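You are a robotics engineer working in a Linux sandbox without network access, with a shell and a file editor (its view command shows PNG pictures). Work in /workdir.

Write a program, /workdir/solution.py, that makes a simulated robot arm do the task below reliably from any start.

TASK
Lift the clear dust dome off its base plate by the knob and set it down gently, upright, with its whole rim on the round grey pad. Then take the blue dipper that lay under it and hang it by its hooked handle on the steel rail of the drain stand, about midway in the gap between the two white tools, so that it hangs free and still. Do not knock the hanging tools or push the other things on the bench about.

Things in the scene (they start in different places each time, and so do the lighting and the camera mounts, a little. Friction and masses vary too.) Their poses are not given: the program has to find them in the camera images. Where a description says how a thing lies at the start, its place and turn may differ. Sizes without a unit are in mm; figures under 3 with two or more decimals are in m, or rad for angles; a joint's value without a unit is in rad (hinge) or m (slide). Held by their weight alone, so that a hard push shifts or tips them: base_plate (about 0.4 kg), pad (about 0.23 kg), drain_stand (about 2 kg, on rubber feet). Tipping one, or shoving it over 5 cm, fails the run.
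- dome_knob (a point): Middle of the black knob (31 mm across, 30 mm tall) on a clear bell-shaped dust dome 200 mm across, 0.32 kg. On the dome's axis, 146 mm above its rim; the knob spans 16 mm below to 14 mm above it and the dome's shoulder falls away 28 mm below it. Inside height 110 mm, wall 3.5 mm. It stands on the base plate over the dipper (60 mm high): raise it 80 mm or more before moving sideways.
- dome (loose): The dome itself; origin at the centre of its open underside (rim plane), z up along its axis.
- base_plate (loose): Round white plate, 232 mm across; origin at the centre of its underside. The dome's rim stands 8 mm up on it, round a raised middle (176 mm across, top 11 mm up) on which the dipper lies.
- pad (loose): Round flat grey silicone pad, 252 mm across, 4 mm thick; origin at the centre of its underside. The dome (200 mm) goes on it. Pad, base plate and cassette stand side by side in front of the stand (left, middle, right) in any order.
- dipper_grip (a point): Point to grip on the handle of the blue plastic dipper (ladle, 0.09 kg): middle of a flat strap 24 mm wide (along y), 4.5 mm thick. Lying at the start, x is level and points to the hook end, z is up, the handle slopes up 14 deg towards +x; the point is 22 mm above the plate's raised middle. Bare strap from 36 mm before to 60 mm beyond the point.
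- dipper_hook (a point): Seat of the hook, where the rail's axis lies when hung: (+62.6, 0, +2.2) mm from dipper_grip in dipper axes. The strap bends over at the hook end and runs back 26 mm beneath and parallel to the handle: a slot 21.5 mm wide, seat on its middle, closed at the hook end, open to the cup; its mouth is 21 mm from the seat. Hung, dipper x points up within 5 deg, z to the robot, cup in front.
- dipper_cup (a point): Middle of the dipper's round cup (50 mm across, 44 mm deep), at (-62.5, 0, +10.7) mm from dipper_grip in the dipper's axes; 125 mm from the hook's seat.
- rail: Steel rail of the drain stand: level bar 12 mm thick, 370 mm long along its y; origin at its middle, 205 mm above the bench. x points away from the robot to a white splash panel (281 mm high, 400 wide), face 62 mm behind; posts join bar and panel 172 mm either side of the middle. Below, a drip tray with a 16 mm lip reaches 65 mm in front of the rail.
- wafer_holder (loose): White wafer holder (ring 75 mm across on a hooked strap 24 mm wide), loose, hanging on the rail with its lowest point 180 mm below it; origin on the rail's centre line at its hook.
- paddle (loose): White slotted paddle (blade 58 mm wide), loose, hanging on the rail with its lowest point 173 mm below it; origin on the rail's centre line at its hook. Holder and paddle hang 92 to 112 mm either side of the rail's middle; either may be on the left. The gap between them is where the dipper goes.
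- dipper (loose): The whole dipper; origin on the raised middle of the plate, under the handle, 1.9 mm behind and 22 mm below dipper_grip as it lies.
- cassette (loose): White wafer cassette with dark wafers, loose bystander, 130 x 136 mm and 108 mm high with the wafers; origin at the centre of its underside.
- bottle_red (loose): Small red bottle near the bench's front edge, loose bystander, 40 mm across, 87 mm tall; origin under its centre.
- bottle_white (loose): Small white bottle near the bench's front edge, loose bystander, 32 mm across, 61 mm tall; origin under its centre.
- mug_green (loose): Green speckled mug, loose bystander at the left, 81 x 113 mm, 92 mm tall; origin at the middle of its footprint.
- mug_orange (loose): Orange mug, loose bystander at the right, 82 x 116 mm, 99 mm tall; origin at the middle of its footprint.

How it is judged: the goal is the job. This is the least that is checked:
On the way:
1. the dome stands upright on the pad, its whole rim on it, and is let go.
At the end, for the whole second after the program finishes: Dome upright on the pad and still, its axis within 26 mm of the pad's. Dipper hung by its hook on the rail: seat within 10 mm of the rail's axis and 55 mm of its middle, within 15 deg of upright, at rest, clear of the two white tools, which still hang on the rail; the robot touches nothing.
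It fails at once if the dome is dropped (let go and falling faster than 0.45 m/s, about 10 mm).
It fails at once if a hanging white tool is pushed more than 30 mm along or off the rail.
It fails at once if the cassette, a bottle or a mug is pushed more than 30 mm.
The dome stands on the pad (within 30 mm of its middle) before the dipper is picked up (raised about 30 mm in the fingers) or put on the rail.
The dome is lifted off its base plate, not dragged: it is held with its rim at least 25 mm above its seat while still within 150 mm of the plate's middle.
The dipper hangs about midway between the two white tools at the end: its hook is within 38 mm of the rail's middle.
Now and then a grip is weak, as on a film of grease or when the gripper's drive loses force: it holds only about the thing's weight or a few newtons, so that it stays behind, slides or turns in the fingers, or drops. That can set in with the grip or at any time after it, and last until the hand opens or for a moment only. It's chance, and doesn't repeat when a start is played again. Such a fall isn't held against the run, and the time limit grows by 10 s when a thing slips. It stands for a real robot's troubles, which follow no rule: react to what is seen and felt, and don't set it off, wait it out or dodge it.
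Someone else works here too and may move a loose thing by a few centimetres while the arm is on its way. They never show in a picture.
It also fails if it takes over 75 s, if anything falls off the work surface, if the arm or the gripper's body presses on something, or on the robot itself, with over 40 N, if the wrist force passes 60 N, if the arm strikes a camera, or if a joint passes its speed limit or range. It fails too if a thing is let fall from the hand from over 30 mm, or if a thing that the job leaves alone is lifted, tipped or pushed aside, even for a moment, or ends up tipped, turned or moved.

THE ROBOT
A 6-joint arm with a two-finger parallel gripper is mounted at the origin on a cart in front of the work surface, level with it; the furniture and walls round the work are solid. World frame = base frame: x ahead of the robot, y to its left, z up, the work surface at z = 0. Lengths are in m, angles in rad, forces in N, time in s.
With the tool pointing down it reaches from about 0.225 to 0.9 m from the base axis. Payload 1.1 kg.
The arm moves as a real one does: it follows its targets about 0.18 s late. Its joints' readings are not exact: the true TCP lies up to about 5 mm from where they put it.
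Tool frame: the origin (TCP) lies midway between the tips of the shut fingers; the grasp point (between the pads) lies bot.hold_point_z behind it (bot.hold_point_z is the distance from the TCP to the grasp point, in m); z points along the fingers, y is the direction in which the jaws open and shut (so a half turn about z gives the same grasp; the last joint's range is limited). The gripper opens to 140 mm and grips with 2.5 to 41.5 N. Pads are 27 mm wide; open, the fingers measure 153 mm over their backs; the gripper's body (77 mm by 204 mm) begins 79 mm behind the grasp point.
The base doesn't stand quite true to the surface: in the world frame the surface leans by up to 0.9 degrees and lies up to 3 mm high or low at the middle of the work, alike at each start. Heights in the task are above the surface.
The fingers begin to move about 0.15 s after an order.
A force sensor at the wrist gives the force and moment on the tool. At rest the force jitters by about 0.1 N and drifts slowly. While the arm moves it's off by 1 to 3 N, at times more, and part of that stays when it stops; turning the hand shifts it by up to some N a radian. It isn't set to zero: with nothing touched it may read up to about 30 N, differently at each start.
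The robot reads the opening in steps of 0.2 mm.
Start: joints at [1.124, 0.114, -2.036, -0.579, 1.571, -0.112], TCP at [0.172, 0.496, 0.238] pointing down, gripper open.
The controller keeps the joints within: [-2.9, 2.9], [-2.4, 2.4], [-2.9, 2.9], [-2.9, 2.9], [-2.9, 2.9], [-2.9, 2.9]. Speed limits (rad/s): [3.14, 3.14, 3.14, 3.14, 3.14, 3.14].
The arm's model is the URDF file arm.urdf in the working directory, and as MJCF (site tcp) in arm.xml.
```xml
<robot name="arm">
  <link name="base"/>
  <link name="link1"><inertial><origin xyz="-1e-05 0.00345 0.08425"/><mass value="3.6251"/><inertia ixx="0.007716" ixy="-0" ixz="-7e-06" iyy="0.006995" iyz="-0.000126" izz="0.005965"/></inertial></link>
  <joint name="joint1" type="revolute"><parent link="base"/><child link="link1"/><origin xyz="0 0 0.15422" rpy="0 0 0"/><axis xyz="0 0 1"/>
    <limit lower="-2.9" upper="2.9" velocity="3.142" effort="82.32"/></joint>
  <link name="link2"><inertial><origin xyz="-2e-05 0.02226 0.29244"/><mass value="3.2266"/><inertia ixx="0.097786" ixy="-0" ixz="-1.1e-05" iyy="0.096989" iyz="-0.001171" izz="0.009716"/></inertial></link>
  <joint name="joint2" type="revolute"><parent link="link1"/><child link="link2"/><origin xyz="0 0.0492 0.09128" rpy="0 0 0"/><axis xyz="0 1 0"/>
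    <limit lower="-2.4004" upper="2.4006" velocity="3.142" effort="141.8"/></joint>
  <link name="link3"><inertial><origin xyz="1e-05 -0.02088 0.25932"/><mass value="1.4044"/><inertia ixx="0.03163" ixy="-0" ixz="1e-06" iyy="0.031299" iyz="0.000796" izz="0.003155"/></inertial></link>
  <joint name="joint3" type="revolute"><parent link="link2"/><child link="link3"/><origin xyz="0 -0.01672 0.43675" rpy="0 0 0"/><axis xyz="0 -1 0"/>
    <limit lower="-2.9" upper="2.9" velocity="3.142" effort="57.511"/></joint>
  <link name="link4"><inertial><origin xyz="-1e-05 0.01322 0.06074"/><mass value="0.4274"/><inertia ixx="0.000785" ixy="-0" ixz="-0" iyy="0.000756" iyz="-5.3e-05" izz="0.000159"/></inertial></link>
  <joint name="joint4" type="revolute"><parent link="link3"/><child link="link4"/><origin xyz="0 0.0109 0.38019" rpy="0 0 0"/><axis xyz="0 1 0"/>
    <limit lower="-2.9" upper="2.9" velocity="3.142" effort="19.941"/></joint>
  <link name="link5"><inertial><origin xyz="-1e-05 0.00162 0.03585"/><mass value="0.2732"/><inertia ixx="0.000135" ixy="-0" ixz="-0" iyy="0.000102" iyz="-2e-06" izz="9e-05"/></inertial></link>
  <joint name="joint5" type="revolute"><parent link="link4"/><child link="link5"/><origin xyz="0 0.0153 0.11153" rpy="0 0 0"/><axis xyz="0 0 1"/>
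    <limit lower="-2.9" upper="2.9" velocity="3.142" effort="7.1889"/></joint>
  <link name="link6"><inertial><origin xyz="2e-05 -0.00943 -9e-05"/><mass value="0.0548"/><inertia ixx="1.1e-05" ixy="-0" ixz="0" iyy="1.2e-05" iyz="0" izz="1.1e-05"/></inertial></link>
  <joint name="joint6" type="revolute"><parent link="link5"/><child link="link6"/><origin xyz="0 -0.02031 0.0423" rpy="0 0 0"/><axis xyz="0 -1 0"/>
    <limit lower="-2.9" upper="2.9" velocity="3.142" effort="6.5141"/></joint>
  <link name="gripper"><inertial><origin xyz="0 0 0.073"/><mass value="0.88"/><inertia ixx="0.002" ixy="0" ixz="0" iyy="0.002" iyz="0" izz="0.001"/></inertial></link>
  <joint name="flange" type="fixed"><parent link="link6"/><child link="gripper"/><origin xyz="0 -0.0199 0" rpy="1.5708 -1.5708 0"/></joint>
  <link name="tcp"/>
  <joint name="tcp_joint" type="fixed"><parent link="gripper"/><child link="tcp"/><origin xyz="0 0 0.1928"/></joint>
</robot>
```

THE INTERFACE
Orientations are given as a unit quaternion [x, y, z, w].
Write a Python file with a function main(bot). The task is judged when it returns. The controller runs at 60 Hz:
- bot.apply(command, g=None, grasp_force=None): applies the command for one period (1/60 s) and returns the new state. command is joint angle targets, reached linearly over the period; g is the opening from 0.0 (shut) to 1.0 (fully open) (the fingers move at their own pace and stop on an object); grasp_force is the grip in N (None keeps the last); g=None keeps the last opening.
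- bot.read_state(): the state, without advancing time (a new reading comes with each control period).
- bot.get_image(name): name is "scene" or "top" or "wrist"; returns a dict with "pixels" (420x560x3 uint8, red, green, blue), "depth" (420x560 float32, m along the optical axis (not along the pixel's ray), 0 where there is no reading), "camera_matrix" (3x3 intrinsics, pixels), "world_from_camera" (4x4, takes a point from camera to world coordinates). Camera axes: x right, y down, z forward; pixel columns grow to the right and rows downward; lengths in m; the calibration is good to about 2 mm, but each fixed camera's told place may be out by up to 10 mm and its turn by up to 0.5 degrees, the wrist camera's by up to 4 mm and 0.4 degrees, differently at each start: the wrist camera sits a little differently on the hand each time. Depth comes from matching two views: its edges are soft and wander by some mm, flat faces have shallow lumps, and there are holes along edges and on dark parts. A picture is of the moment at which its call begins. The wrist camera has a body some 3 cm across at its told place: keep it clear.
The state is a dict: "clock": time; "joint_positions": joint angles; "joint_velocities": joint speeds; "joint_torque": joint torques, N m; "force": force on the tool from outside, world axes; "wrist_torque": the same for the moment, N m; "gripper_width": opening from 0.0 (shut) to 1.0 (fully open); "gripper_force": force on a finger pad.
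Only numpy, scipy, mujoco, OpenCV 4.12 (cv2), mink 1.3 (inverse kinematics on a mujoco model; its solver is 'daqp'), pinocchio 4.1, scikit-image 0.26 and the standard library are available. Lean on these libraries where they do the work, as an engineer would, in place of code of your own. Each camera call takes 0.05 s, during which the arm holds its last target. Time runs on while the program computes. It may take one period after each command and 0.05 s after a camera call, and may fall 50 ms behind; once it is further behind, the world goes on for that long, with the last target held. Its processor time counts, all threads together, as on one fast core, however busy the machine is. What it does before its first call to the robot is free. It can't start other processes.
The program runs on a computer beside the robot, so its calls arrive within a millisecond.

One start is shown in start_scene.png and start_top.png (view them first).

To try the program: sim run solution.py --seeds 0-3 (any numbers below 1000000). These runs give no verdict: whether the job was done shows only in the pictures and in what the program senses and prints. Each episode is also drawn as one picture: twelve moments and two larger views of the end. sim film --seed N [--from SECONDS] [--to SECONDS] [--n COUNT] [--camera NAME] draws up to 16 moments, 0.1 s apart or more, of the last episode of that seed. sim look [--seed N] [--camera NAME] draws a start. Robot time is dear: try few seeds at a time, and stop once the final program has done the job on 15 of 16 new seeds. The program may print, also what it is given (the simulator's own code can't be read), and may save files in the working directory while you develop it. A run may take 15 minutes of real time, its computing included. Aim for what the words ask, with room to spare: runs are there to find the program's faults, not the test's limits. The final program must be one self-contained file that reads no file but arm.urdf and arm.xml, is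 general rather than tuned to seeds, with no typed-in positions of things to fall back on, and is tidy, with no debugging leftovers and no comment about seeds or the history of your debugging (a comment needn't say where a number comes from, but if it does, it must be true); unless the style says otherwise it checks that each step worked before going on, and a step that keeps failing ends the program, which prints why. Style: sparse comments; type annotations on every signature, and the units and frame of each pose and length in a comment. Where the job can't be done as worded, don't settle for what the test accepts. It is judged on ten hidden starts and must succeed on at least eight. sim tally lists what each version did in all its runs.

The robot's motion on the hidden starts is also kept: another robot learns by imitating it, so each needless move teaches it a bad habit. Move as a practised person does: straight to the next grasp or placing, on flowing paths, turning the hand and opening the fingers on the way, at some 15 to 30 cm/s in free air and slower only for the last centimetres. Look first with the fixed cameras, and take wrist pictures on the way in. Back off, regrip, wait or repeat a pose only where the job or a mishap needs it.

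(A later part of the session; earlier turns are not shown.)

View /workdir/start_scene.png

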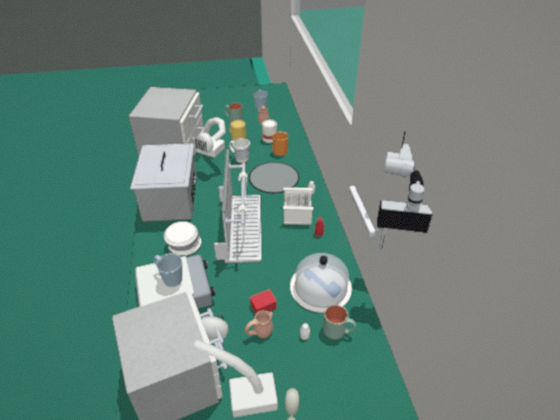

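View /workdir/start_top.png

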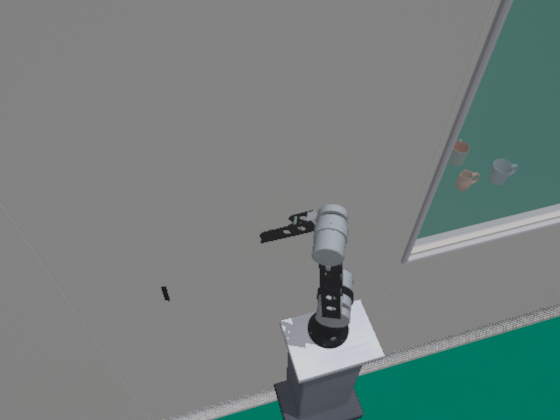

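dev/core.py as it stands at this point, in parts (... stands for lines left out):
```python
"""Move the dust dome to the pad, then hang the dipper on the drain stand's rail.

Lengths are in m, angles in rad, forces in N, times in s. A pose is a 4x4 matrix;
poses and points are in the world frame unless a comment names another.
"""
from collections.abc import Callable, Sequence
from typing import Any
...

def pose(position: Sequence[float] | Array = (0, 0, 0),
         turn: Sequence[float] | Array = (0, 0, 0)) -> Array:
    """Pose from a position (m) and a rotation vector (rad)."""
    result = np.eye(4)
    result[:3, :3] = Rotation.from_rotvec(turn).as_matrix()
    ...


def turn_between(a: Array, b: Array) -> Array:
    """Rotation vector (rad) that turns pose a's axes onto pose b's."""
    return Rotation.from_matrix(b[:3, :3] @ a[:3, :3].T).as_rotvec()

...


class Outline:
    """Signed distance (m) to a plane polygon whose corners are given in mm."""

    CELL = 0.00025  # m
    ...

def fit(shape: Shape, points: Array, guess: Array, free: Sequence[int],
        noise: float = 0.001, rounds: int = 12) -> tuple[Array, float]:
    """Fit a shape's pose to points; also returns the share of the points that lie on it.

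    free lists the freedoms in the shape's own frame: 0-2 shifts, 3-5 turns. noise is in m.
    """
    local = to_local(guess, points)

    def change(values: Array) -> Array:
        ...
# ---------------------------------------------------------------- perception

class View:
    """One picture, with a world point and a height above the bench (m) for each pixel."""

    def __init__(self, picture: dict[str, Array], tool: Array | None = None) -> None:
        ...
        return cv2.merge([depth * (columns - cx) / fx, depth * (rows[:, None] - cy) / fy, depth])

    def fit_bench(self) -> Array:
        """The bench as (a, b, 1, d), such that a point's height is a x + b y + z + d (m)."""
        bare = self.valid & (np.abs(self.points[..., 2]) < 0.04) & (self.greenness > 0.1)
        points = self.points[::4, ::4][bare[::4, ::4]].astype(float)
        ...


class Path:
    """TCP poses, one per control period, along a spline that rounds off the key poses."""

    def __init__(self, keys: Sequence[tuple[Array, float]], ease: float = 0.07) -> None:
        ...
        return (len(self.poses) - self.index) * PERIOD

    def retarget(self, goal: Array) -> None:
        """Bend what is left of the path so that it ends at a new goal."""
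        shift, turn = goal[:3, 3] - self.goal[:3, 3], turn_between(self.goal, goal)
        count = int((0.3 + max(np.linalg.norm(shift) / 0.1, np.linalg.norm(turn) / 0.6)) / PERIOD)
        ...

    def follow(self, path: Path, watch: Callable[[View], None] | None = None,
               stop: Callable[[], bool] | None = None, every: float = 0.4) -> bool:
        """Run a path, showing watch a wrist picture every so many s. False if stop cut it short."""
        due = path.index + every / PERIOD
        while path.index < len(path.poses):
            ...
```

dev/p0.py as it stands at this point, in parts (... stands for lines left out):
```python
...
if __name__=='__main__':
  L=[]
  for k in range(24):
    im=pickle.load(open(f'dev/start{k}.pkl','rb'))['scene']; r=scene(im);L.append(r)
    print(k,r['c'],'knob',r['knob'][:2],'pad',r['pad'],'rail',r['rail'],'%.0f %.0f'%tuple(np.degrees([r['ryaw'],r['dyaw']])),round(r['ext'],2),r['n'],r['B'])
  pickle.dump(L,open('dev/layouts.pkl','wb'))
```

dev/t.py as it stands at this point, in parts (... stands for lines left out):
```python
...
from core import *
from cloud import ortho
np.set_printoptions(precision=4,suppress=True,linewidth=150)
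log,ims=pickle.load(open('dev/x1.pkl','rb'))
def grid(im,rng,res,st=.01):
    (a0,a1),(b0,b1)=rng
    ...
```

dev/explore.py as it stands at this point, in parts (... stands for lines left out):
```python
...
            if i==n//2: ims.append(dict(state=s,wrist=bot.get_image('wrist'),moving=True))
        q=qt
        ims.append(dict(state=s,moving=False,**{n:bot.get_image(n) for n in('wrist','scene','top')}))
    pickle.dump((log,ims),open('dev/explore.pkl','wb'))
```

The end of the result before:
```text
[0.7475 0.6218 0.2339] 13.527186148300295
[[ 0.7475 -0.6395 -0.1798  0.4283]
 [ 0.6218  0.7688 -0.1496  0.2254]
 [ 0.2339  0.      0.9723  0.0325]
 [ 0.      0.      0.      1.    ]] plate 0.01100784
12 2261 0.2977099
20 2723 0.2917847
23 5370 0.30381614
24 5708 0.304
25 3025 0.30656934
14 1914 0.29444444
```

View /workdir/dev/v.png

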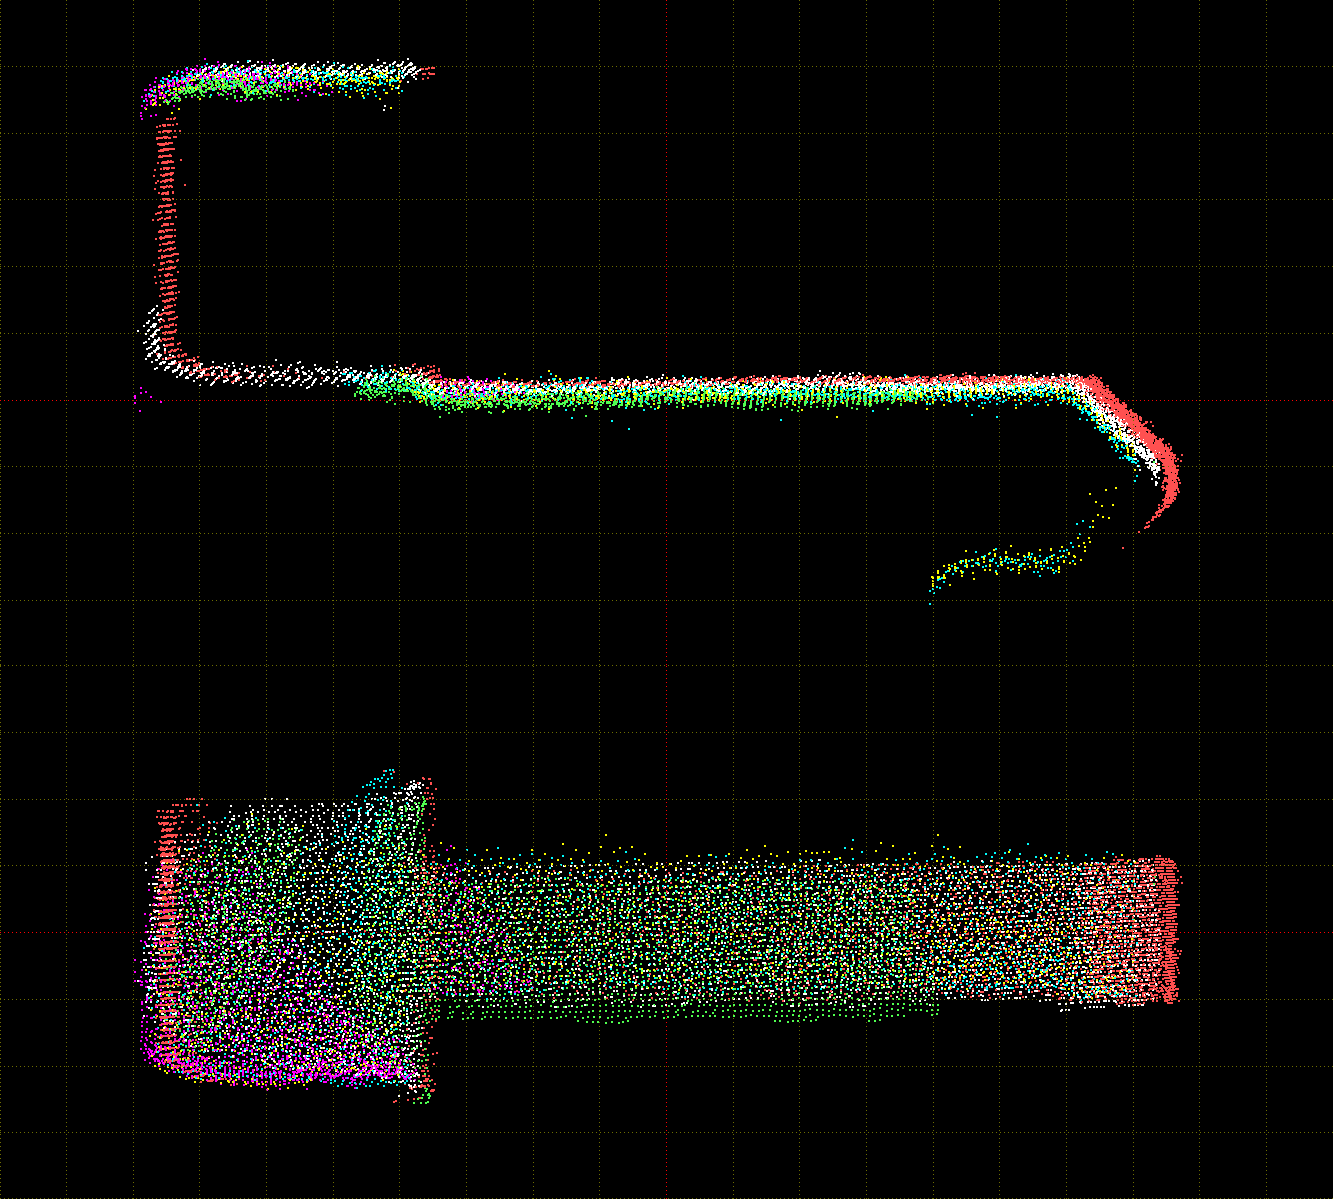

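```bash
cd /workdir; cat > solution.py <<'E'
"""Move the dust dome to the pad, then hang the dipper on the drain stand's rail.

Lengths are in m, angles in rad, forces in N, times in s. A pose is a 4x4 matrix;
poses and points are in the world frame unless a comment names another.
"""
from collections import deque
from collections.abc import Callable, Sequence
from typing import Any

import cv2
import mink
import mujoco
import numpy as np
from scipy import ndimage
from scipy.interpolate import BSpline
from scipy.optimize import least_squares
from scipy.spatial.transform import Rotation

Array = np.ndarray
Vector = Sequence[float] | Array
Shape = Callable[[Array], Array]  # points in a thing's frame -> signed distance to it, m
Keys = list[tuple[Array, float]]  # TCP poses, each with the speed there in m/s

PERIOD = 1 / 60  # s
UP = np.array([0.0, 0.0, 1.0])
FAST, MEDIUM, SLOW, CREEP = 0.27, 0.15, 0.05, 0.012  # m/s of the TCP
TURN_RATE = 1.2  # rad/s of the hand
JOINT_RATE = 2.4  # rad/s, cap on the commanded joint speeds
OPENING = 0.140  # m, jaws fully open
GRIP = 35.0  # N
ROOM = 0.025  # m, clearance that is ample
TRIES = 5

# Dome frame (m): origin at the middle of the rim, z up the axis.
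KNOB_WIDTH, KNOB_TIPS = 0.031, 0.128  # the fingertips go to the height KNOB_TIPS
DOME_RADIUS = 0.100
# Heights above the bench and radii, m.
DOME_SEAT, PLATE_TOP, PLATE_RADIUS = 0.008, 0.011, 0.116
PAD_TOP, PAD_RADIUS = 0.004, 0.126
RAIL_HEIGHT = 0.205
# Rail frame (m): origin at the rail's middle, x towards the panel, z up.
RAIL_RADIUS, PANEL_X, PANEL_TOP, TRAY_X, STAND_HALF_WIDTH = 0.006, 0.062, 0.076, -0.065, 0.200
# Dipper frame (m): origin at the grip point, x along the handle to the hook, z to the cup's side.
SEAT = np.array([0.0613, 0.0, -0.013])
CUP_MIDDLE = np.array([-0.058, 0.0, 0.0255])
STRAP_WIDTH, STRAP_THICKNESS = 0.024, 0.0045
HANDLE_SLOPE = np.radians(14)  # as it lies
GRIP_HEIGHT = 0.022  # m, grip point above what the dipper lies on


class Mishap(Exception):
    """A step went wrong and may be tried again; the message says how."""


class Failure(Exception):
    """The job cannot go on; the message says why."""


# ---------------------------------------------------------------- geometry

def pose(position: Vector = (0, 0, 0), turn: Vector = (0, 0, 0)) -> Array:
    """Pose from a position (m) and a rotation vector (rad)."""
    result = np.eye(4)
    result[:3, :3] = cv2.Rodrigues(np.array(turn, float))[0]
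    result[:3, 3] = position
    return result


FINGERS_DOWN = pose(turn=(np.pi, 0, 0))


def shifted(frame: Array, offset: Vector) -> Array:
    """The pose moved by an offset (m) given in the frame that the pose is expressed in."""
    return pose(offset) @ frame


def raised(frame: Array, height: float) -> Array:
    return shifted(frame, UP * height)


def to_world(frame: Array, points: Array) -> Array:
    return points @ frame[:3, :3].T + frame[:3, 3]


def to_local(frame: Array, points: Array) -> Array:
    return (points - frame[:3, 3]) @ frame[:3, :3]


def distance(a: Array, b: Array) -> float:
    return float(np.linalg.norm(a[:3, 3] - b[:3, 3]))


def level_distance(a: Array, b: Array) -> float:
    return float(np.linalg.norm(a[:2, 3] - b[:2, 3]))


def turn_between(a: Array, b: Array) -> Array:
    """Rotation vector (rad) that turns pose a's axes onto pose b's."""
    return Rotation.from_matrix(b[:3, :3] @ a[:3, :3].T).as_rotvec()


def angle_between(a: Array, b: Array) -> float:
    return float(np.linalg.norm(turn_between(a, b)))


def lean_of(frame: Array) -> float:
    """Angle (rad) between a pose's z axis and the vertical."""
    return float(np.arccos(np.clip(frame[2, 2], -1, 1)))


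def heading_of(frame: Array) -> float:
    return float(np.arctan2(frame[1, 0], frame[0, 0]))


def thin(points: Array, count: int) -> Array:
    return points[::max(1, len(points) // count)]


def box_distance(overshoot: Array) -> Array:
    """Signed distance (m) to a box, from how far each point lies past it along each axis."""
    return np.linalg.norm(np.maximum(overshoot, 0), axis=1) + np.minimum(overshoot.max(axis=1), 0)


class Outline:
    """Signed distance (m) to a plane polygon whose corners are given in mm."""

    CELL = 0.00025  # m

    def __init__(self, corners: Sequence[Vector] | Array) -> None:
        corners = np.asarray(corners, float) / 1000
        self.low = corners.min(0) - 240 * self.CELL
        cells = (corners - self.low) / self.CELL
        inside = np.zeros((cells.max(0) + 240).astype(int), np.uint8)
        cv2.fillPoly(inside, [cells[:, ::-1].round().astype(np.int32)], 1)
        signed = ndimage.distance_transform_edt(1 - inside) - ndimage.distance_transform_edt(inside)
        self.table = ndimage.gaussian_filter(signed, 1.5) * self.CELL

    def __call__(self, u: Array, v: Array) -> Array:
        cells = (np.stack([u, v]) - self.low[:, None]) / self.CELL
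        return ndimage.map_coordinates(self.table, cells, order=1, mode="nearest")


def mirrored(half: Array) -> Array:
    return np.vstack([half, half[::-1] * (-1, 1)])


# Half sections, (radius, place along the axis) in mm.
DOME_SECTION = np.array([
    (100, 0), (100, 50), (99, 60), (97, 70), (92, 82), (86, 89.5), (80, 95), (68, 103), (56, 108.5),
    (44, 113), (20, 118), (12, 119), (12, 130), (15.5, 133), (15.5, 156), (12, 160), (0, 160)])
CUP_SECTION = np.array([
    (0, -80), (20, -80), (24, -74), (25, -36), (22, -36), (21, -73), (18, -76.5), (0, -76.5)])
# The strap from the side, (x, z) of the dipper frame in mm.
STRAP_SECTION = np.array([
    (-78, 2.25), (61, 2.25), (76.3, -13), (61, -28.25), (47.5, -28.25), (42, -32.5), (39.5, -29),
    (46, -23.75), (59.1, -23.75), (69.9, -13), (59.1, -2.25), (-78, -2.25)])
DOME_OUTLINE, CUP_OUTLINE = Outline(mirrored(DOME_SECTION)), Outline(mirrored(CUP_SECTION))
STRAP_OUTLINE = Outline(STRAP_SECTION)


def revolved(section: Array, count: int) -> Array:
    """Points (m) on the surface made by turning a half section (mm) about z."""
    return np.array([(r * np.cos(a), r * np.sin(a), z) for r, z in section / 1000
                     for a in np.linspace(0, 2 * np.pi, count, endpoint=False)])


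DOME_POINTS = revolved(DOME_SECTION, 40)  # dome frame
STAND_POINTS = np.array(  # rail frame: the rail, the panel and the white tools wherever they may hang
    [(0, y, RAIL_RADIUS) for y in np.linspace(-0.19, 0.19, 39)]
    + [(PANEL_X, y, z) for y in np.linspace(-0.2, 0.2, 21) for z in np.linspace(-0.2, PANEL_TOP, 15)]
    + [(-0.012, side * y, z) for side in (-1, 1) for y in np.linspace(0.08, 0.125, 4)
       for z in np.linspace(-0.18, 0.01, 13)])


def dome_shape(points: Array) -> Array:
    return DOME_OUTLINE(np.hypot(points[:, 0], points[:, 1]), points[:, 2])


def dipper_shape(points: Array) -> Array:
    x, y, z = points.T
    strap = box_distance(np.c_[STRAP_OUTLINE(x, z), np.abs(y) - STRAP_WIDTH / 2])
    return np.minimum(strap, CUP_OUTLINE(np.hypot(y, z - CUP_MIDDLE[2]), x))


def pad_footprint(points: Array) -> Array:
    return np.hypot(points[:, 0], points[:, 1]) - PAD_RADIUS


def tray_footprint(points: Array) -> Array:
    return box_distance(np.abs(points[:, :2]) - (-TRAY_X, STAND_HALF_WIDTH))


def panel_shape(points: Array) -> Array:
    return PANEL_X - points[:, 0]


def rail_shape(points: Array) -> Array:
    return np.hypot(points[:, 0], points[:, 2]) - RAIL_RADIUS


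def fit(shape: Shape, points: Array, guess: Array, free: Sequence[int],
        scales: Sequence[float] = (0.005, 0.001)) -> tuple[Array, float]:
    """Fit a shape's pose to points; also returns the share of the points that lie on it.

    free lists the freedoms in the shape's own frame, 0-2 shifts and 3-5 turns;
    scales (m) are the misfits beyond which a point counts little, coarse to fine.
    """
    local = to_local(guess, points)

    def change(values: Array) -> Array:
        twist = np.zeros(6)
        twist[list(free)] = values
        return pose(twist[:3], twist[3:] * 10)

    def misfit(values: Array) -> Array:
        # The small pull towards the guess holds the freedoms that the points leave open.
        return np.r_[shape(to_local(change(values), local)), 0.1 * values]

    values = np.zeros(len(free))
    for scale in scales:
        values = least_squares(misfit, values, loss="soft_l1" if scale > 0.003 else "cauchy",
                               f_scale=scale, ftol=1e-3, max_nfev=12).x
    return guess @ change(values), float(np.mean(np.abs(misfit(values)) < 2.5 * scales[-1]))


# ---------------------------------------------------------------- perception

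class View:
    """One picture, with a world point and a height above the bench (m) for each pixel."""

    def __init__(self, picture: dict[str, Array], tool: Array | None, correction: Vector) -> None:
        """tool is the TCP's pose for a wrist picture; correction (m) shifts the camera's told place."""
        self.close = tool is not None
        self.tool = tool
        self.camera = shifted(picture["world_from_camera"], correction)
        self.noise = 0.001 if self.close else 0.003  # m
        depth = picture["depth"]
        rows, columns = (np.arange(size, dtype=np.float32) for size in depth.shape)
        (fx, _, cx), (_, fy, cy) = picture["camera_matrix"][:2].astype(np.float32)
        seen = cv2.merge([depth * (columns - cx) / fx, depth * (rows[:, None] - cy) / fy, depth])
        self.points = cv2.transform(seen, self.camera[:3])
        red, green, blue = cv2.split(picture["pixels"].astype(np.float32))
        total = red + green + blue + 30
        self.green = green - red > 0.08 * total
        self.blue = (blue - np.maximum(green, red) > 0.14 * total) & (blue > 40)
        self.green &= ~self.blue
        # Depth smears across edges, leaving points in mid-air along the line of sight.
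        filled = np.where(depth > 0, depth, cv2.medianBlur(depth, 3))
        step = cv2.morphologyEx(filled, cv2.MORPH_GRADIENT, np.ones((3, 3), np.uint8))
        self.valid = (depth > 0) & (step < (10 if self.close else 6) * depth / fx)
        self.valid &= np.hypot(self.points[..., 0], self.points[..., 1]) < 0.95
        self.bench = self.fit_bench()
        self.height = cv2.transform(self.points, self.bench[None])
        self.low = (depth > 0) & (np.abs(self.height) < 0.022)

    def fit_bench(self) -> Array:
        """The bench as (a, b, 1, d), such that a point's height is a x + b y + z + d (m)."""
        points = self.sample(self.green & (np.abs(self.points[..., 2]) < 0.04), 5)
        if len(points) < 200:
            return np.array([0.0, 0.0, 1.0, 0.0])
        terms = np.c_[points[:, :2], np.ones(len(points))]
        plane = np.array([0, 0, np.median(points[:, 2])])
        for band in (0.02, 0.008, 0.004):
            near = np.abs(terms @ plane - points[:, 2]) < band
            plane = np.linalg.lstsq(terms[near], points[near, 2], rcond=None)[0]
        return np.array([-plane[0], -plane[1], 1.0, -plane[2]])

    def sample(self, mask: Array, stride: int) -> Array:
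        """World points (m) of every stride-th masked pixel that has a sound depth."""
        every = np.s_[::stride, ::stride]
        return self.points[every][mask[every] & self.valid[every]].astype(float)

    def standing(self, height: float, stride: int) -> Array:
        """World points (m) over a height (m) above the bench, without the hand's and the dipper's."""
        points = self.sample((self.height > height) & ~self.blue, stride)
        if not self.close:
            return points
        x, _, z = to_local(self.tool, points).T
        return points[~((z < 0.006) & (np.abs(x) < np.where(z < -0.08, 0.05, 0.022)))]

    def above_bench(self, xy: Array, height: float) -> Array:
        return np.r_[xy, height - self.bench[:2] @ xy - self.bench[3]]

    def borders(self, height: float) -> Array:
        """World points (m) where flat things of a given height (m) meet the bare bench."""
        beside = cv2.dilate((self.low & self.green).astype(np.uint8), np.ones((3, 3), np.uint8))
        rays = self.points[self.low & ~self.green & (beside > 0)] - self.camera[:3, 3]
        drop = height - self.bench @ self.camera[:, 3]
        return self.camera[:3, 3] + rays * (drop / (rays @ self.bench[:3]))[:, None]


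def search_footprint(view: View, footprint: Shape, headings: Vector, near: Array | None) -> Array:
    """Pose (z = 0) at which a footprint best covers pale flat pixels with bare bench round them."""
    cell, size, reach = 0.008, 250, 30  # m; cells across the map; cells from a template's middle
    grid = np.zeros((size, size), np.float32)
    for mask, vote in ((view.valid & (view.height > 0.05), -0.4), (view.low & view.green, -1),
                       (view.low & ~view.green, 1)):
        stride = 3 if view.close else 1
        cells = (view.sample(mask, stride)[:, :2] / cell + size / 2).round().astype(int)
        grid[tuple(cells.T)] = vote
    places = (np.moveaxis(np.indices(grid.shape), 0, -1) - size / 2) * cell
    allowed = 1 if near is None else np.linalg.norm(places - near[:2, 3], axis=-1) < 0.07
    offsets = np.pad(np.indices((2 * reach + 1,) * 2).reshape(2, -1).T - reach, ((0, 0), (0, 1))) * cell
    found = []
    for heading in headings:
        outside = footprint(to_local(pose(turn=UP * heading), offsets)).reshape(2 * reach + 1, -1)
        template = np.clip(-2 * outside / cell, -1, 1) * (np.abs(outside) < 0.03)
        scores = cv2.filter2D(grid, -1, template) * allowed
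        best = np.unravel_index(scores.argmax(), scores.shape)
        found.append((scores[best], pose((*places[best], 0), UP * heading)))
    return max(found, key=lambda item: item[0])[1]


def find_pad(view: View, near: Array | None = None) -> Array | None:
    """Pose of the middle of the pad's top."""
    pad = search_footprint(view, pad_footprint, [0.0], near)
    edge = view.borders(PAD_TOP / 2)
    edge = edge[np.abs(pad_footprint(to_local(pad, edge))) < 0.015]
    if len(edge) < 30:
        return None
    pad, _ = fit(pad_footprint, thin(edge, 300), pad, (0, 1), (0.004, view.noise))
    local = to_local(pad, edge)
    local = local[np.abs(pad_footprint(local)) < 3 * view.noise]
    sectors = np.histogram(np.arctan2(local[:, 1], local[:, 0]), 36, (-np.pi, np.pi))[0]
    return pose(view.above_bench(pad[:2, 3], PAD_TOP)) if np.sum(sectors > 1) >= 11 else None


def find_stand(view: View, near: Array | None = None) -> Array | None:
    """Rough pose of the rail, from the drip tray under it."""
    headings = np.radians(np.arange(-24, 25, 3)) if near is None else [heading_of(near)]
    tray = search_footprint(view, tray_footprint, headings, near) if not view.close else near
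    edge = view.borders(0.005)
    local = to_local(tray, edge)
    edge = edge[(np.abs(tray_footprint(local)) < 0.02) & (local[:, 0] < 0.03)]
    if len(edge) < (200 if view.close else 50):
        return None
    tray, share = fit(tray_footprint, thin(edge, 300), tray, (0, 1, 5), (0.004, 0.002))
    return pose(view.above_bench(tray[:2, 3], RAIL_HEIGHT), UP * heading_of(tray)) if share > 0.5 else None


def find_rail(view: View, near: Array) -> Array | None:
    """Pose of the rail's axis midway between the two white tools, from a wrist picture."""
    points = view.standing(0.05, 1)
    local = to_local(near, thin(points, 6000))
    panel = local[(np.abs(local[:, 0] - PANEL_X) < 0.055) & (np.abs(local[:, 1]) < 0.16)
                  & (local[:, 2] < PANEL_TOP - 0.015)]
    if len(panel) < 200:
        return None
    guess = near @ pose((np.median(panel[:, 0]) - PANEL_X, 0, 0))
    rail, share = fit(panel_shape, to_world(near, thin(panel, 300)), guess, (0, 5))
    local = to_local(rail, points)
    local = local[(rail_shape(local) < 0.025) & (local[:, 0] < 0.015) & (np.abs(local[:, 1]) < 0.17)]
    if share < 0.5 or len(local) < 200:
        return None
    # The tools' hooks and straps stand out from the bar; each makes a peak along it.
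    proud = local[rail_shape(local) > 0.004, 1]
    counts, edges = np.histogram(proud, 170, (-0.17, 0.17))
    counts = np.convolve(counts, np.hanning(19), "same")
    places = edges[1:] - 0.001
    right, left = counts[:65].argmax(), 105 + counts[105:].argmax()
    if min(counts[right], counts[left]) < 15 or not 0.17 < places[left] - places[right] < 0.24:
        return None
    middle = (places[left] + places[right]) / 2
    bar = local[(rail_shape(local) < 0.007) & (np.abs(local[:, 1] - middle) < 0.07)]
    if len(bar) < 80:
        return None
    rail, share = fit(rail_shape, to_world(rail, thin(bar, 300)), rail @ pose((0, middle, 0)), (0, 2), (0.001,))
    return rail if share > 0.6 else None


def fit_dome(view: View, near: Array) -> Array | None:
    """Pose of the dome, which is within a few centimetres of near."""
    points = view.standing(0.03, 3 if view.close else 1)
    dome = near
    for reach, scales in ((0.04, (0.005,)), (0.012, (view.noise,))):
        local = to_local(dome, points)
        own = points[(dome_shape(local) < reach) & (local[:, 2] > 0.035)]
        if len(own) < 200:
            return None
        dome, share = fit(dome_shape, thin(own, 500), dome, range(5 if view.close else 3), scales)
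    return dome if share > 0.75 else None


def find_dome(view: View) -> Array | None:
    """Pose of the dome anywhere in the picture, standing about upright."""
    points = view.sample((view.height > 0.04) & (view.height < 0.2), 4 if view.close else 2)
    tops = view.sample((view.height > 0.11) & (view.height < 0.18), 2)
    tops = np.unique((tops / 0.015).round(), axis=0) * 0.015
    if len(tops) == 0:
        return None

    def support(top: Array) -> float:
        local = points - top + UP * 0.12
        misfit = dome_shape(local[np.hypot(local[:, 0], local[:, 1]) < 0.11])
        return float(np.sum(np.abs(misfit) < 0.008) - np.sum(misfit < -0.015))

    return fit_dome(view, pose(max(thin(tops, 250), key=support) - UP * 0.12))


def dipper_points(view: View) -> Array:
    """World points (m) on the dipper; dark blue specks and other blue things are left out."""
    count, labels, stats, _ = cv2.connectedComponentsWithStats(view.blue.astype(np.uint8))
    large = np.r_[False, stats[1:, cv2.CC_STAT_AREA] > (60 if view.close else 15)]
    points = view.sample(large[labels], 1)
    if len(points) == 0:
        return points
    return points[np.linalg.norm(points - np.median(points, axis=0), axis=1) < 0.17]


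def fit_dipper(view: View, points: Array, guess: Array, free: Sequence[int]) -> tuple[Array, float]:
    # The walls are thin, so first fit their middle: that cannot settle on the wrong face.
    points = thin(points, 300)
    rays = points - view.camera[:3, 3]
    sunk = points + 0.0025 * rays / np.linalg.norm(rays, axis=1, keepdims=True)
    guess, _ = fit(lambda local: dipper_shape(local) + 0.002, sunk, guess, free, (0.005,))
    return fit(dipper_shape, points, guess, free, (view.noise,))


def find_dipper(view: View, near: Array | None = None) -> Array | None:
    """Pose of the dipper, whichever way up it is."""
    points = dipper_points(view)
    if len(points) < (300 if view.close else 60):
        return None
    middle = points.mean(axis=0)
    axis = np.linalg.svd(thin(points, 300) - middle, full_matrices=False)[2][0]
    low, high = np.percentile((points - middle) @ axis, (0.5, 99.5))
    if high - low < 0.11:
        return None
    if near is not None:
        dipper, share = fit_dipper(view, points, near, range(6))
        if share > 0.9:
            return dipper
    guesses = []
    for sign in (1, -1):
        along = Rotation.align_vectors([sign * axis], [(1, 0, 0)])[0].as_rotvec()
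        frame = pose(middle + axis * (low + high) / 2, along)
        guesses += [frame @ pose(turn=(roll, 0, 0)) @ pose((0, 0, -0.012), (0, -0.2, 0))
                    for roll in np.linspace(0, 2 * np.pi, 12, endpoint=False)]
    few = thin(points, 150)
    guesses.sort(key=lambda guess: np.abs(dipper_shape(to_local(guess, few))).mean())
    best, best_share = None, 0.75
    for guess in guesses[:4]:
        dipper, share = fit_dipper(view, points, guess, range(6))
        if share > best_share:
            best, best_share = dipper, share
        if share > 0.93:
            break
    return best


def find_held_dipper(view: View, held: Array) -> Array | None:
    """Pose of the dipper in the tool frame, given its last one; it can slide and turn between the pads."""
    points = dipper_points(view)
    points = points[np.linalg.norm(points - view.tool[:3, 3], axis=1) < 0.16]
    if len(points) < 150:
        return None
    for turn in (0, -0.4, 0.4, -0.8, 0.8):
        dipper, share = fit_dipper(view, points, view.tool @ held @ pose(turn=(0, turn, 0)), (0, 1, 2, 4))
        if share > 0.85:
            return np.linalg.inv(view.tool) @ dipper
    return None


# ---------------------------------------------------------------- motion

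class Kinematics:
    # Rounded boxes round the arm: frame, its kind, then middle, half sizes and rounding (m) in it.
    PARTS = (("tcp", "site", (0, 0, -0.143), (0.0385, 0.102, 0.0525), 0.0),  # gripper's body
             ("tcp", "site", (0.082, -0.004, -0.172), (0, 0, 0), 0.022),  # wrist camera
             ("tcp", "site", (0, 0, -0.227), (0, 0, 0.028), 0.024),
             ("link4", "body", (0, 0.015, 0.07), (0, 0, 0.07), 0.024),
             ("link4", "body", (0, -0.02, 0), (0, 0.04, 0), 0.033),
             ("link3", "body", (0, -0.025, 0.24), (0, 0, 0.14), 0.033))

    def __init__(self) -> None:
        self.model = mujoco.MjModel.from_xml_path("arm.xml")
        self.state = mink.Configuration(self.model)
        self.task = mink.FrameTask("tcp", "site", position_cost=1.0, orientation_cost=0.3)
        self.limits = [mink.ConfigurationLimit(self.model)]

    def frame(self, name: str = "tcp", kind: str = "site") -> Array:
        return self.state.get_transform_frame_to_world(name, kind).as_matrix()

    def forward(self, joints: Array) -> Array:
        self.state.update(joints)
        return self.frame()

    def inverse(self, tool: Array, joints: Array, steps: int = 2) -> Array:
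        self.state.update(joints)
        self.task.set_target(mink.SE3.from_matrix(tool))
        for _ in range(steps):
            change = mink.solve_ik(self.state, [self.task], 1.0, "daqp", damping=1e-5, limits=self.limits)
            size = np.abs(change).max()
            self.state.integrate_inplace(change / max(1.0, size / 0.5), 1.0)
            if size < 0.02:
                break
        return self.state.q

    def clearance(self, tools: Sequence[Array], joints: Array, obstacles: Array) -> float:
        """Least gap (m) from the arm to the bench and to obstacle points, over a run of TCP poses."""
        least = np.inf
        for tool in tools:
            joints = self.inverse(tool, joints, 15)
            if distance(self.frame(), tool) > 0.002 or angle_between(self.frame(), tool) > 0.02:
                return -np.inf
            near = obstacles[np.abs(obstacles - tool[:3, 3]).max(axis=1) < 0.4]
            for name, kind, middle, half, rounding in self.PARTS:
                part = self.frame(name, kind) @ pose(middle)
                gaps = box_distance(np.abs(to_local(part, near)) - half)
                least = min(least, gaps.min(initial=part[2, 3] - np.abs(part[2, :3]) @ half) - rounding)
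        return float(least)


class Path:
    """TCP poses, one per control period, along a spline that rounds off the key poses."""

    EASE = 0.07  # s, how gently the speed changes

    def __init__(self, keys: Keys) -> None:
        poses = np.array([key for key, _ in keys])
        quats = Rotation.from_matrix(poses[:, :3, :3]).as_quat()
        for i in range(1, len(quats)):
            quats[i] *= np.sign(quats[i] @ quats[i - 1]) or 1
        controls = np.c_[poses[:, :3, 3], quats, [speed for _, speed in keys]]
        degree = min(2, len(keys) - 1)
        knots = np.pad(np.linspace(0, 1, len(keys) - degree + 1), degree, mode="edge")
        curve = BSpline(knots, controls, degree)(np.linspace(0, 1, 400))
        turns = Rotation.from_quat(curve[:, 3:7])
        spans = np.hypot(np.linalg.norm(np.diff(curve[:, :3], axis=0), axis=1) / curve[1:, 7],
                         (turns[1:] * turns[:-1].inv()).magnitude() / TURN_RATE)
        clock = np.r_[0, np.cumsum(spans + 1e-9)]
        ticks = np.arange(-2 * self.EASE, clock[-1] + 2 * self.EASE + PERIOD, PERIOD)
        timed = np.stack([np.interp(ticks, clock, column) for column in curve[:, :7].T], axis=1)
        timed = ndimage.gaussian_filter1d(timed, self.EASE / PERIOD, axis=0, mode="nearest", truncate=2)
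        self.poses = np.tile(np.eye(4), (len(timed), 1, 1))
        self.poses[:, :3, 3] = timed[:, :3]
        self.poses[:, :3, :3] = Rotation.from_quat(timed[:, 3:]).as_matrix()
        self.index = 0

    @property
    def goal(self) -> Array:
        return self.poses[-1].copy()

    @property
    def time_left(self) -> float:
        return (len(self.poses) - self.index) * PERIOD

    def retarget(self, goal: Array) -> None:
        """Bend what is left of the path so that it ends at a new goal."""
        shift, turn = goal[:3, 3] - self.goal[:3, 3], turn_between(self.goal, goal)
        count = int((0.15 + max(np.linalg.norm(shift) / 0.08, np.linalg.norm(turn) / 0.6)) / PERIOD)
        missing = max(0, self.index + count + 1 - len(self.poses))
        self.poses = np.concatenate([self.poses, np.tile(self.goal, (missing, 1, 1))])
        rest = self.poses[self.index:]
        weights = (1 - np.cos(np.pi * np.minimum(np.arange(len(rest)) / count, 1)))[:, None] / 2
        rest[:, :3, 3] += weights * shift
        rest[:, :3, :3] = Rotation.from_rotvec(weights * turn).as_matrix() @ rest[:, :3, :3]


class Robot:
    def __init__(self, bot: Any) -> None:
        self.kinematics = Kinematics()
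        self.bot = bot
        self.state = bot.read_state()
        self.joints = np.array(self.state["joint_positions"])  # rad, the last command
        self.target = self.kinematics.forward(self.joints)  # the TCP pose last asked for
        self.opening = OPENING  # m, the jaws' opening asked for
        self.forces = deque([self.state["force"]] * 30, maxlen=30)  # N, the last half second's
        self.scene_correction = np.zeros(3)  # m, added to the scene camera's told place

    @property
    def tool(self) -> Array:
        return self.kinematics.forward(self.state["joint_positions"])

    @property
    def width(self) -> float:
        return self.state["gripper_width"] * OPENING

    @property
    def usual_force(self) -> Array:
        """The wrist's reading (N) of a moment ago, which stands in for the sensor's zero."""
        return np.median(np.array(self.forces)[:-6], axis=0)

    @property
    def force(self) -> Array:
        return np.mean(np.array(self.forces)[-3:], axis=0)

    def step(self, target: Array | None = None, periods: int = 1) -> None:
        if target is not None:
            change = self.kinematics.inverse(target, self.joints) - self.joints
            self.joints = self.joints + change / max(1.0, np.abs(change).max() / (JOINT_RATE * PERIOD * periods))
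            self.target = target
        self.state = self.bot.apply(self.joints, self.opening / OPENING, GRIP)
        self.forces.append(self.state["force"])

    def wait(self, seconds: float) -> None:
        for _ in range(round(seconds / PERIOD)):
            self.step()

    def halt(self) -> None:
        """Stop where the arm is, which is short of its target as it follows late."""
        self.step(self.tool, 10)

    def set_jaws(self, opening: float) -> None:
        """Open or shut the jaws to an opening (m), until they get there or stop on something."""
        self.opening = opening
        for tick in range(90):
            self.step()
            gripping = opening < self.width and self.state["gripper_force"] > 1 and tick > 12
            if gripping or abs(self.width - opening) < 0.006:
                return

    def look(self, camera: str = "wrist") -> View:
        if camera == "wrist":
            return View(self.bot.get_image(camera), self.tool, np.zeros(3))
        return View(self.bot.get_image(camera), None, self.scene_correction)

    def follow(self, path: Path, watch: Callable[[View], None] | None = None,
               stop: Callable[[], bool] | None = None, every: float = 0.3) -> bool:
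        """Run a path, showing watch a wrist picture every so many s. False if stop cut it short."""
        due = path.index + every / PERIOD
        while path.index < len(path.poses):
            if watch and path.index >= due and path.time_left > 5 * PERIOD:
                # A picture holds the target for three periods: lead into it so the arm keeps its pace.
                self.step(path.poses[path.index + 1], 2)
                path.index += 3
                watch(self.look())
                self.step(path.poses[path.index], 2)
                due = path.index + every / PERIOD
            else:
                self.step(path.poses[path.index])
            path.index += 1
            if stop and stop():
                return False
            if np.linalg.norm(self.force - self.usual_force) > 18:
                self.halt()
                raise Mishap("the hand bumped into something")
        return True


# ---------------------------------------------------------------- the job

def knob_grasp(dome: Array, heading: float) -> Array:
    """TCP pose on the knob, along the dome's axis, with the camera's side turned to a heading (rad)."""
    tilt = Rotation.align_vectors([dome[:3, 2]], [UP])[0].as_rotvec()
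    return pose(dome[:3, 3], tilt) @ pose(UP * KNOB_TIPS, UP * heading) @ FINGERS_DOWN


def strap_grasp(tilt: float) -> Array:
    """TCP pose in the dipper frame, leaning tilt (rad) towards the hook as the dipper lies."""
    grasp_point = pose((0, 0, 0.004), (0, tilt + HANDLE_SLOPE, 0)) @ FINGERS_DOWN
    return grasp_point @ pose((0, 0, 0.0115))


def hooking_keys(rail: Array, held: Array, swing: float) -> Keys:
    """The way onto the rail for a dipper held at a pose in the tool frame.

    swing (rad) is how far its cup is held out towards the robot from where it will hang.
    """
    hung = rail @ pose(turn=(0, swing - np.pi / 2 - HANDLE_SLOPE, 0))
    # The rail's axis in the dipper frame (m): round the hook's tip, then up the slot.
    course = (((0.020, 0, -0.065), MEDIUM * 0.7), ((0.023, 0, -0.035), SLOW * 1.3), ((0.027, 0, -0.0135), SLOW),
              ((0.046, 0, -0.013), SLOW * 0.8), (SEAT - (0.001, 0, 0), SLOW * 0.4))
    return [(hung @ pose(np.negative(place)) @ np.linalg.inv(held), speed) for place, speed in course]


class Job:
    def __init__(self, bot: Any) -> None:
        self.robot = Robot(bot)
        scene = self.robot.look("scene")
        self.dome, self.pad, self.rail = find_dome(scene), find_pad(scene), find_stand(scene)
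        for name, found in (("dome", self.dome), ("pad", self.pad), ("drain stand", self.rail)):
            if found is None:
                raise Failure(f"the {name} is not to be seen")
        self.plate = pose(scene.above_bench(self.dome[:2, 3], PLATE_TOP))  # middle of its top
        self.dome = raised(self.plate, DOME_SEAT - PLATE_TOP)
        self.dipper: Array | None = None
        self.held = np.eye(4)  # pose in the tool frame of the thing in the hand
        self.swing = 0.0  # rad, see hooking_keys
        self.first_scene = scene
        self.seen: list[Array] = []  # world points (m) on the things that stand about
        self.views: list[View] = []  # wrist pictures from the dome's trip

    # ---- surroundings

    def note_obstacles(self, view: View, dome: Array) -> None:
        """Remember what stands on the bench in a picture, but for the dome (at its pose) and the stand."""
        points = view.standing(0.03, 4 if view.close else 1)
        bench = view.sample(view.low & view.green, 6)
        if len(bench) == 0:
            return
        on_stand = tray_footprint(to_local(self.rail, points)) < 0.03
        on_dome = dome_shape(to_local(dome, points)) < (0.015 if view.close else 0.035)
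        points = points[(points[:, 0] > bench[:, 0].min()) & (points[:, 2] < 0.35) & ~on_stand & ~on_dome]
        cells, counts = np.unique((points / 0.01).round().astype(int) @ (1 << 20, 1 << 10, 1), return_index=True)
        self.seen.append(points[counts])

    def obstacles(self, with_dome: bool = True) -> Array:
        points = np.vstack([np.empty((0, 3)), *self.seen])
        points = points[np.unique((points / 0.01).round().astype(int) @ (1 << 20, 1 << 10, 1), return_index=True)[1]]
        dome = [to_world(self.dome, DOME_POINTS)] if with_dome else []
        return np.vstack([points, to_world(self.rail, STAND_POINTS), *dome])

    def roomy_path(self, keys_for: Callable[[float], Keys]) -> Path:
        """The lowest path that keeps clear; keys_for takes the extra height (m) of its middle."""
        robot, obstacles = self.robot, self.obstacles()
        tried = []
        for extra in (0.0, 0.04, 0.08, 0.12):
            path = Path(keys_for(extra))
            gap = robot.kinematics.clearance(path.poses[::12], robot.joints, obstacles)
            tried.append((gap - 0.02 * extra, path))
            ends = robot.kinematics.clearance(path.poses[[0, -1]], robot.joints, obstacles)
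            print('  path', extra, round(gap, 4), round(ends, 4))  # DBG
            if gap >= min(ROOM, ends - 0.004):
                break
        gap, path = max(tried, key=lambda item: item[0])
        if gap < 0:
            raise Mishap("there is no clear way for the arm")
        return path

    # ---- the dome

    def move_dome(self) -> None:
        self.grip_knob()
        self.carry_dome()
        self.release_dome()

    def grip_knob(self) -> None:
        robot = self.robot
        heading = heading_of(self.rail)
        goal = knob_grasp(self.dome, heading)
        over = goal @ pose((0, 0, -0.05))
        if level_distance(robot.target, goal) > 0.08:
            top = raised(goal, 0.13)
            path = Path([(robot.target, FAST), (top, FAST), (over, MEDIUM), (goal, SLOW)])
        else:
            path = Path([(robot.target, MEDIUM), (over, MEDIUM), (goal, SLOW)])
        sightings = []

        def watch(view: View) -> None:
            dome = fit_dome(view, self.dome)
            if dome is not None:
                self.dome = dome if lean_of(dome) > 0.06 else pose(dome[:3, 3] - UP * 0.1 + dome[:3, 2] * 0.1)
                sightings.append(view)
                self.note_obstacles(view, dome)
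                path.retarget(knob_grasp(self.dome, heading))

        robot.opening = 0.085
        robot.follow(path, watch)
        if not sightings:
            raise Mishap("the dome is not where it was")
        robot.opening = 0.0
        robot.step()
        if self.first_scene is not None:
            self.register_scene()
        robot.set_jaws(0.0)
        self.held = np.linalg.inv(robot.tool) @ self.dome
        if abs(robot.width - KNOB_WIDTH) > 0.006:
            raise Mishap("the fingers missed the knob")

    def register_scene(self) -> None:
        """Line the scene camera up with the wrist camera, by the dome as both see it now."""
        dome = fit_dome(self.robot.look("scene"), self.dome)
        correction = np.zeros(3) if dome is None else self.dome[:3, 3] - dome[:3, 3]
        print('  corr', correction.round(4))  # DBG
        self.robot.scene_correction = correction
        self.note_obstacles(self.first_scene, raised(self.plate, DOME_SEAT - PLATE_TOP))
        self.seen[-1] = self.seen[-1] + correction
        self.pad, self.rail = shifted(self.pad, correction), shifted(self.rail, correction)
        self.plate = raised(self.dome, PLATE_TOP - DOME_SEAT)
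        self.first_scene = None

    def carry_dome(self) -> None:
        robot = self.robot
        start = robot.target

        def resting() -> Array:
            """TCP pose at which the dome, as it is held, stands on the middle of the pad."""
            level = Rotation.align_vectors([UP], [(start @ self.held)[:3, 2]])[0].as_rotvec()
            tool = pose(turn=level) @ start
            return shifted(tool, self.pad[:3, 3] - (tool @ self.held)[:3, 3])

        end = resting()
        across = np.r_[end[:2, 3] - start[:2, 3], 0]
        line = np.linspace(self.dome[:2, 3], self.pad[:2, 3], 12)
        points = np.vstack(self.seen)
        under = np.linalg.norm(points[:, None, :2] - line, axis=2).min(axis=1) < DOME_RADIUS + 0.015
        rim_height = max(self.plate[2, 3] + 0.1, points[under & (points[:, 2] < 0.15), 2].max(initial=0) + 0.03)
        lift = rim_height - self.pad[2, 3]
        bend = across * min(0.4, 0.1 / (np.linalg.norm(across) + 1e-6))
        up = shifted(raised(end, lift), -across)
        path = Path([(start, SLOW * 1.5), (raised(start, 0.06), MEDIUM), (up, FAST), (shifted(up, bend), FAST),
                     (shifted(raised(end, lift), -bend), FAST), (raised(end, lift), FAST),
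                     (raised(end, 0.035), MEDIUM * 0.7), (raised(end, 0.006), SLOW * 0.6),
                     (raised(end, 0.001), CREEP), (raised(end, -0.012), CREEP)])
        gripped = self.held

        def watch(view: View) -> None:
            dome = fit_dome(view, view.tool @ self.held)
            if dome is None:
                raise Mishap("the dome left the fingers")
            self.dome, self.held = dome, np.linalg.inv(view.tool) @ dome
            self.views.append(view)
            pad = find_pad(view, self.pad)
            print('  carry', round(robot.state['clock'], 2), (self.held[:3, 3] - gripped[:3, 3]).round(4), round(robot.state['gripper_force'], 1), None if pad is None else pad[:3, 3].round(4))  # DBG
            self.pad = self.pad if pad is None else pad
            path.retarget(raised(resting(), -0.012))

        def landed() -> bool:
            if robot.width < KNOB_WIDTH / 2:
                raise Mishap("the dome left the fingers")
            low = distance(robot.tool @ self.held, self.pad) < 0.012
            return low and robot.force[2] - robot.usual_force[2] > 2.2

        if robot.follow(path, watch, landed):
            raise Mishap("the dome did not come down on the pad")
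        print('  landed', round(robot.state['clock'], 2), ((robot.tool @ self.held)[:3, 3] - self.pad[:3, 3]).round(4))  # DBG
        robot.halt()
        self.dome = robot.tool @ self.held

    def release_dome(self) -> None:
        robot = self.robot
        robot.opening = 0.07
        robot.step()
        self.digest_views()
        robot.set_jaws(0.07)
        view = robot.look()
        dome, pad = fit_dome(view, self.dome), find_pad(view, self.pad)
        if dome is None:
            raise Mishap("the dome is not where it was put")
        self.dome, self.pad = dome, self.pad if pad is None else pad
        print('  released', round(robot.state['clock'], 2), (self.dome[:3, 3] - self.pad[:3, 3]).round(4), round(lean_of(dome), 3))  # DBG
        if level_distance(self.dome, self.pad) > 0.017 or lean_of(self.dome) > 0.06:
            raise Mishap("the dome does not stand well on the pad")

    def digest_views(self) -> None:
        """Take the stand, the bystanders and the dipper from the pictures of the dome's trip."""
        views, self.views = self.views, []
        high = sorted(views, key=lambda view: -view.tool[2, 3])[:4]
        for view in high[::-1][-2:]:
            rail = find_stand(view, self.rail)
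            self.rail = self.rail if rail is None else rail
        for view in high:
            self.note_obstacles(view, view.tool @ self.held)
        if views:
            self.dipper = find_dipper(max(views, key=lambda view: np.count_nonzero(view.blue)))

    # ---- the dipper

    def hang_dipper(self) -> None:
        self.grip_dipper()
        self.hook_dipper()
        self.release_dipper()

    def choose_grasp(self) -> Array:
        """TCP pose in the dipper frame that leaves most room both to pick the dipper up and to hang it."""
        robot, obstacles = self.robot, self.obstacles()
        tilts = np.radians(np.arange(15, 56, 5))

        def gaps(tools: list[Array]) -> list[float]:
            found, joints = [], robot.joints
            for tool in tools:
                found.append(robot.kinematics.clearance([tool], joints, obstacles))
                joints = robot.kinematics.state.q
            return found

        grasps = [strap_grasp(tilt) for tilt in tilts]
        picking = gaps([self.dipper @ grasp for grasp in grasps])
        options = []
        for swing in np.radians((0, 7, 14)):
            hanging = gaps([hooking_keys(self.rail, np.linalg.inv(grasp), swing)[-1][0] for grasp in grasps])
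            print('  gaps', (np.array(picking) * 1e3).round(), (np.array(hanging) * 1e3).round())  # DBG
            for tilt, grasp, gap in zip(tilts, grasps, np.minimum(picking, hanging)):
                options.append((min(gap, ROOM) - 0.03 * swing - 0.002 * abs(tilt - 0.6), gap, swing, grasp, tilt))
            if max(option[1] for option in options) > 0.75 * ROOM:
                break
        _, gap, self.swing, grasp, tilt = max(options, key=lambda option: option[0])
        print('  grasp', round(robot.state['clock'], 2), np.degrees([tilt, self.swing, heading_of(self.dipper)]).round(), round(gap, 4), self.dipper[:3, 3].round(3), self.rail[:3, 3].round(3))  # DBG
        if gap < 0.002:
            raise Mishap("there is no room for the hand at the dipper")
        return grasp

    def grip_dipper(self) -> None:
        robot = self.robot
        if self.dipper is None:
            self.dipper = find_dipper(robot.look("scene"))
        if self.dipper is None:
            raise Mishap("the dipper is not to be seen")
        grasp = self.choose_grasp()
        start, goal = robot.target, self.dipper @ grasp
        path = self.roomy_path(lambda extra: [
            (start, MEDIUM), (raised(start, 0.04), MEDIUM), (raised(start, 0.1 + extra), FAST),
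            (raised(goal, 0.19 + extra), FAST), (raised(goal, 0.05), MEDIUM), (goal, SLOW * 0.8)])
        sightings = []

        def watch(view: View) -> None:
            dipper = find_dipper(view, self.dipper)
            print('  dipper', round(robot.state['clock'], 2), None if dipper is None else (dipper[:3, 3].round(4), dipper[2, :3].round(3), round(heading_of(dipper), 3)))  # DBG
            if dipper is not None:
                self.dipper = dipper
                sightings.append(view)
                path.retarget(dipper @ grasp)

        robot.opening = 0.06
        robot.follow(path, watch)
        if not sightings:
            raise Mishap("the dipper is not where it was")
        robot.set_jaws(0.0)
        self.held = np.linalg.inv(grasp)
        if abs(robot.width - STRAP_WIDTH) > 0.004:
            raise Mishap("the fingers missed the dipper's handle")

    def hook_dipper(self) -> None:
        robot = self.robot
        start = robot.target
        entry = hooking_keys(self.rail, self.held, self.swing)
        before = shifted(entry[0][0], self.rail[:3, :3] @ (-0.03, 0, 0.04))
        path = self.roomy_path(lambda extra: [
            (start, SLOW * 1.5), (raised(start, 0.05), MEDIUM), (raised(start, 0.2 + extra), FAST),
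            (raised(before, 0.03 + extra), FAST), *entry])
        gripped = self.held
        sightings = []

        def watch(view: View) -> None:
            held = find_held_dipper(view, self.held)
            rail = find_rail(view, self.rail)
            print('  hook', round(robot.state['clock'], 2), round(path.time_left, 1), round(robot.state['gripper_force'], 1), None if held is None else ((to_world(held, SEAT) - to_world(gripped, SEAT)).round(4), round(turn_between(gripped, held)[1], 3)), None if rail is None else (rail[:3, 3].round(4), round(heading_of(rail), 3)))  # DBG
            self.held = self.held if held is None else held
            if rail is not None:
                self.rail = rail
                sightings.append(view)
            path.retarget(hooking_keys(self.rail, self.held, self.swing)[-1][0])

        def dropped() -> bool:
            if robot.width < STRAP_WIDTH / 2:
                raise Mishap("the dipper left the fingers")
            return False

        robot.follow(path, watch, dropped)

    def release_dipper(self) -> None:
        robot = self.robot
        robot.wait(0.1)
        robot.set_jaws(0.055)
        self.dipper = robot.tool @ self.held
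        start = robot.target
        back = start @ pose((0, 0, -0.05))
        robot.follow(Path([(start, MEDIUM * 0.7), (back, MEDIUM), (raised(back @ pose((0, 0, -0.04)), 0.02), MEDIUM)]))
        for _ in range(8):
            view = robot.look()
            dipper, share = fit_dipper(view, dipper_points(view), self.dipper, range(6))
            rail = find_rail(view, self.rail)
            self.rail = self.rail if rail is None else rail
            hung = self.rail @ pose(turn=(0, -np.pi / 2 - HANDLE_SLOPE, 0))
            print('  hung', round(robot.state['clock'], 2), rail is not None, round(share, 2), to_local(self.rail, to_world(dipper, SEAT)).round(4), np.degrees(turn_between(hung, dipper)).round(1))  # DBG
            robot.wait(0.1)


def main(bot: Any) -> None:
    try:
        job = Job(bot)
        job.move_dome()
        job.hang_dipper()
    except (Failure, Mishap) as reason:
        print(f"Stopped: {reason}.")
E
cat > dev/t.py <<'E'
import sys,pickle,time; sys.path.insert(0,'.')
from solution import *
np.set_printoptions(precision=4,suppress=True,linewidth=170)
f=lambda T:None if T is None else (T[:3,3].round(4),round(heading_of(T),3))
def tm(fn,*a):
    t=time.process_time();r=fn(*a);return r,round((time.process_time()-t)*1e3)
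for k in range(24):
    v,t0=tm(View,pickle.load(open(f'dev/start{k}.pkl','rb'))['scene'],None,np.zeros(3))
    (a,t1),(b,t2),(c,t3)=tm(find_dome,v),tm(find_pad,v),tm(find_stand,v)
    print(k,f(a),f(b),f(c),t0,t1,t2,t3)
log,ims=pickle.load(open('dev/x1.pkl','rb'));K=Kinematics()
v=View(ims[0][2],None,np.zeros(3));pad=find_pad(v);rail=find_stand(v)
for k,(n,s,im) in enumerate(ims):
    v,t0=tm(View,im,K.forward(s['joint_positions']) if n=='wrist' else None,np.zeros(3))
    (a,t1),(b,t2),(c,t3)=tm(find_dipper,v),tm(find_pad,v,pad),tm(find_stand,v,rail)
    print(k,n,f(a),None if a is None else a[2,:3],'pad',f(b),'st',f(c),t0,t1,t2,t3)
log,ims=pickle.load(open('dev/explore.pkl','rb'));rail=find_stand(View(pickle.load(open(f'dev/start0.pkl','rb'))['scene'],None,np.zeros(3)))
for i in ims:
    v=View(i['wrist'],K.forward(i['state']['joint_positions']),np.zeros(3));a,t=tm(find_rail,v,rail);print(f(a),t,f(find_stand(v,rail)))
E
OMP_NUM_THREADS=1 OPENBLAS_NUM_THREADS=1 python dev/t.py | sed 's/array//g'
```

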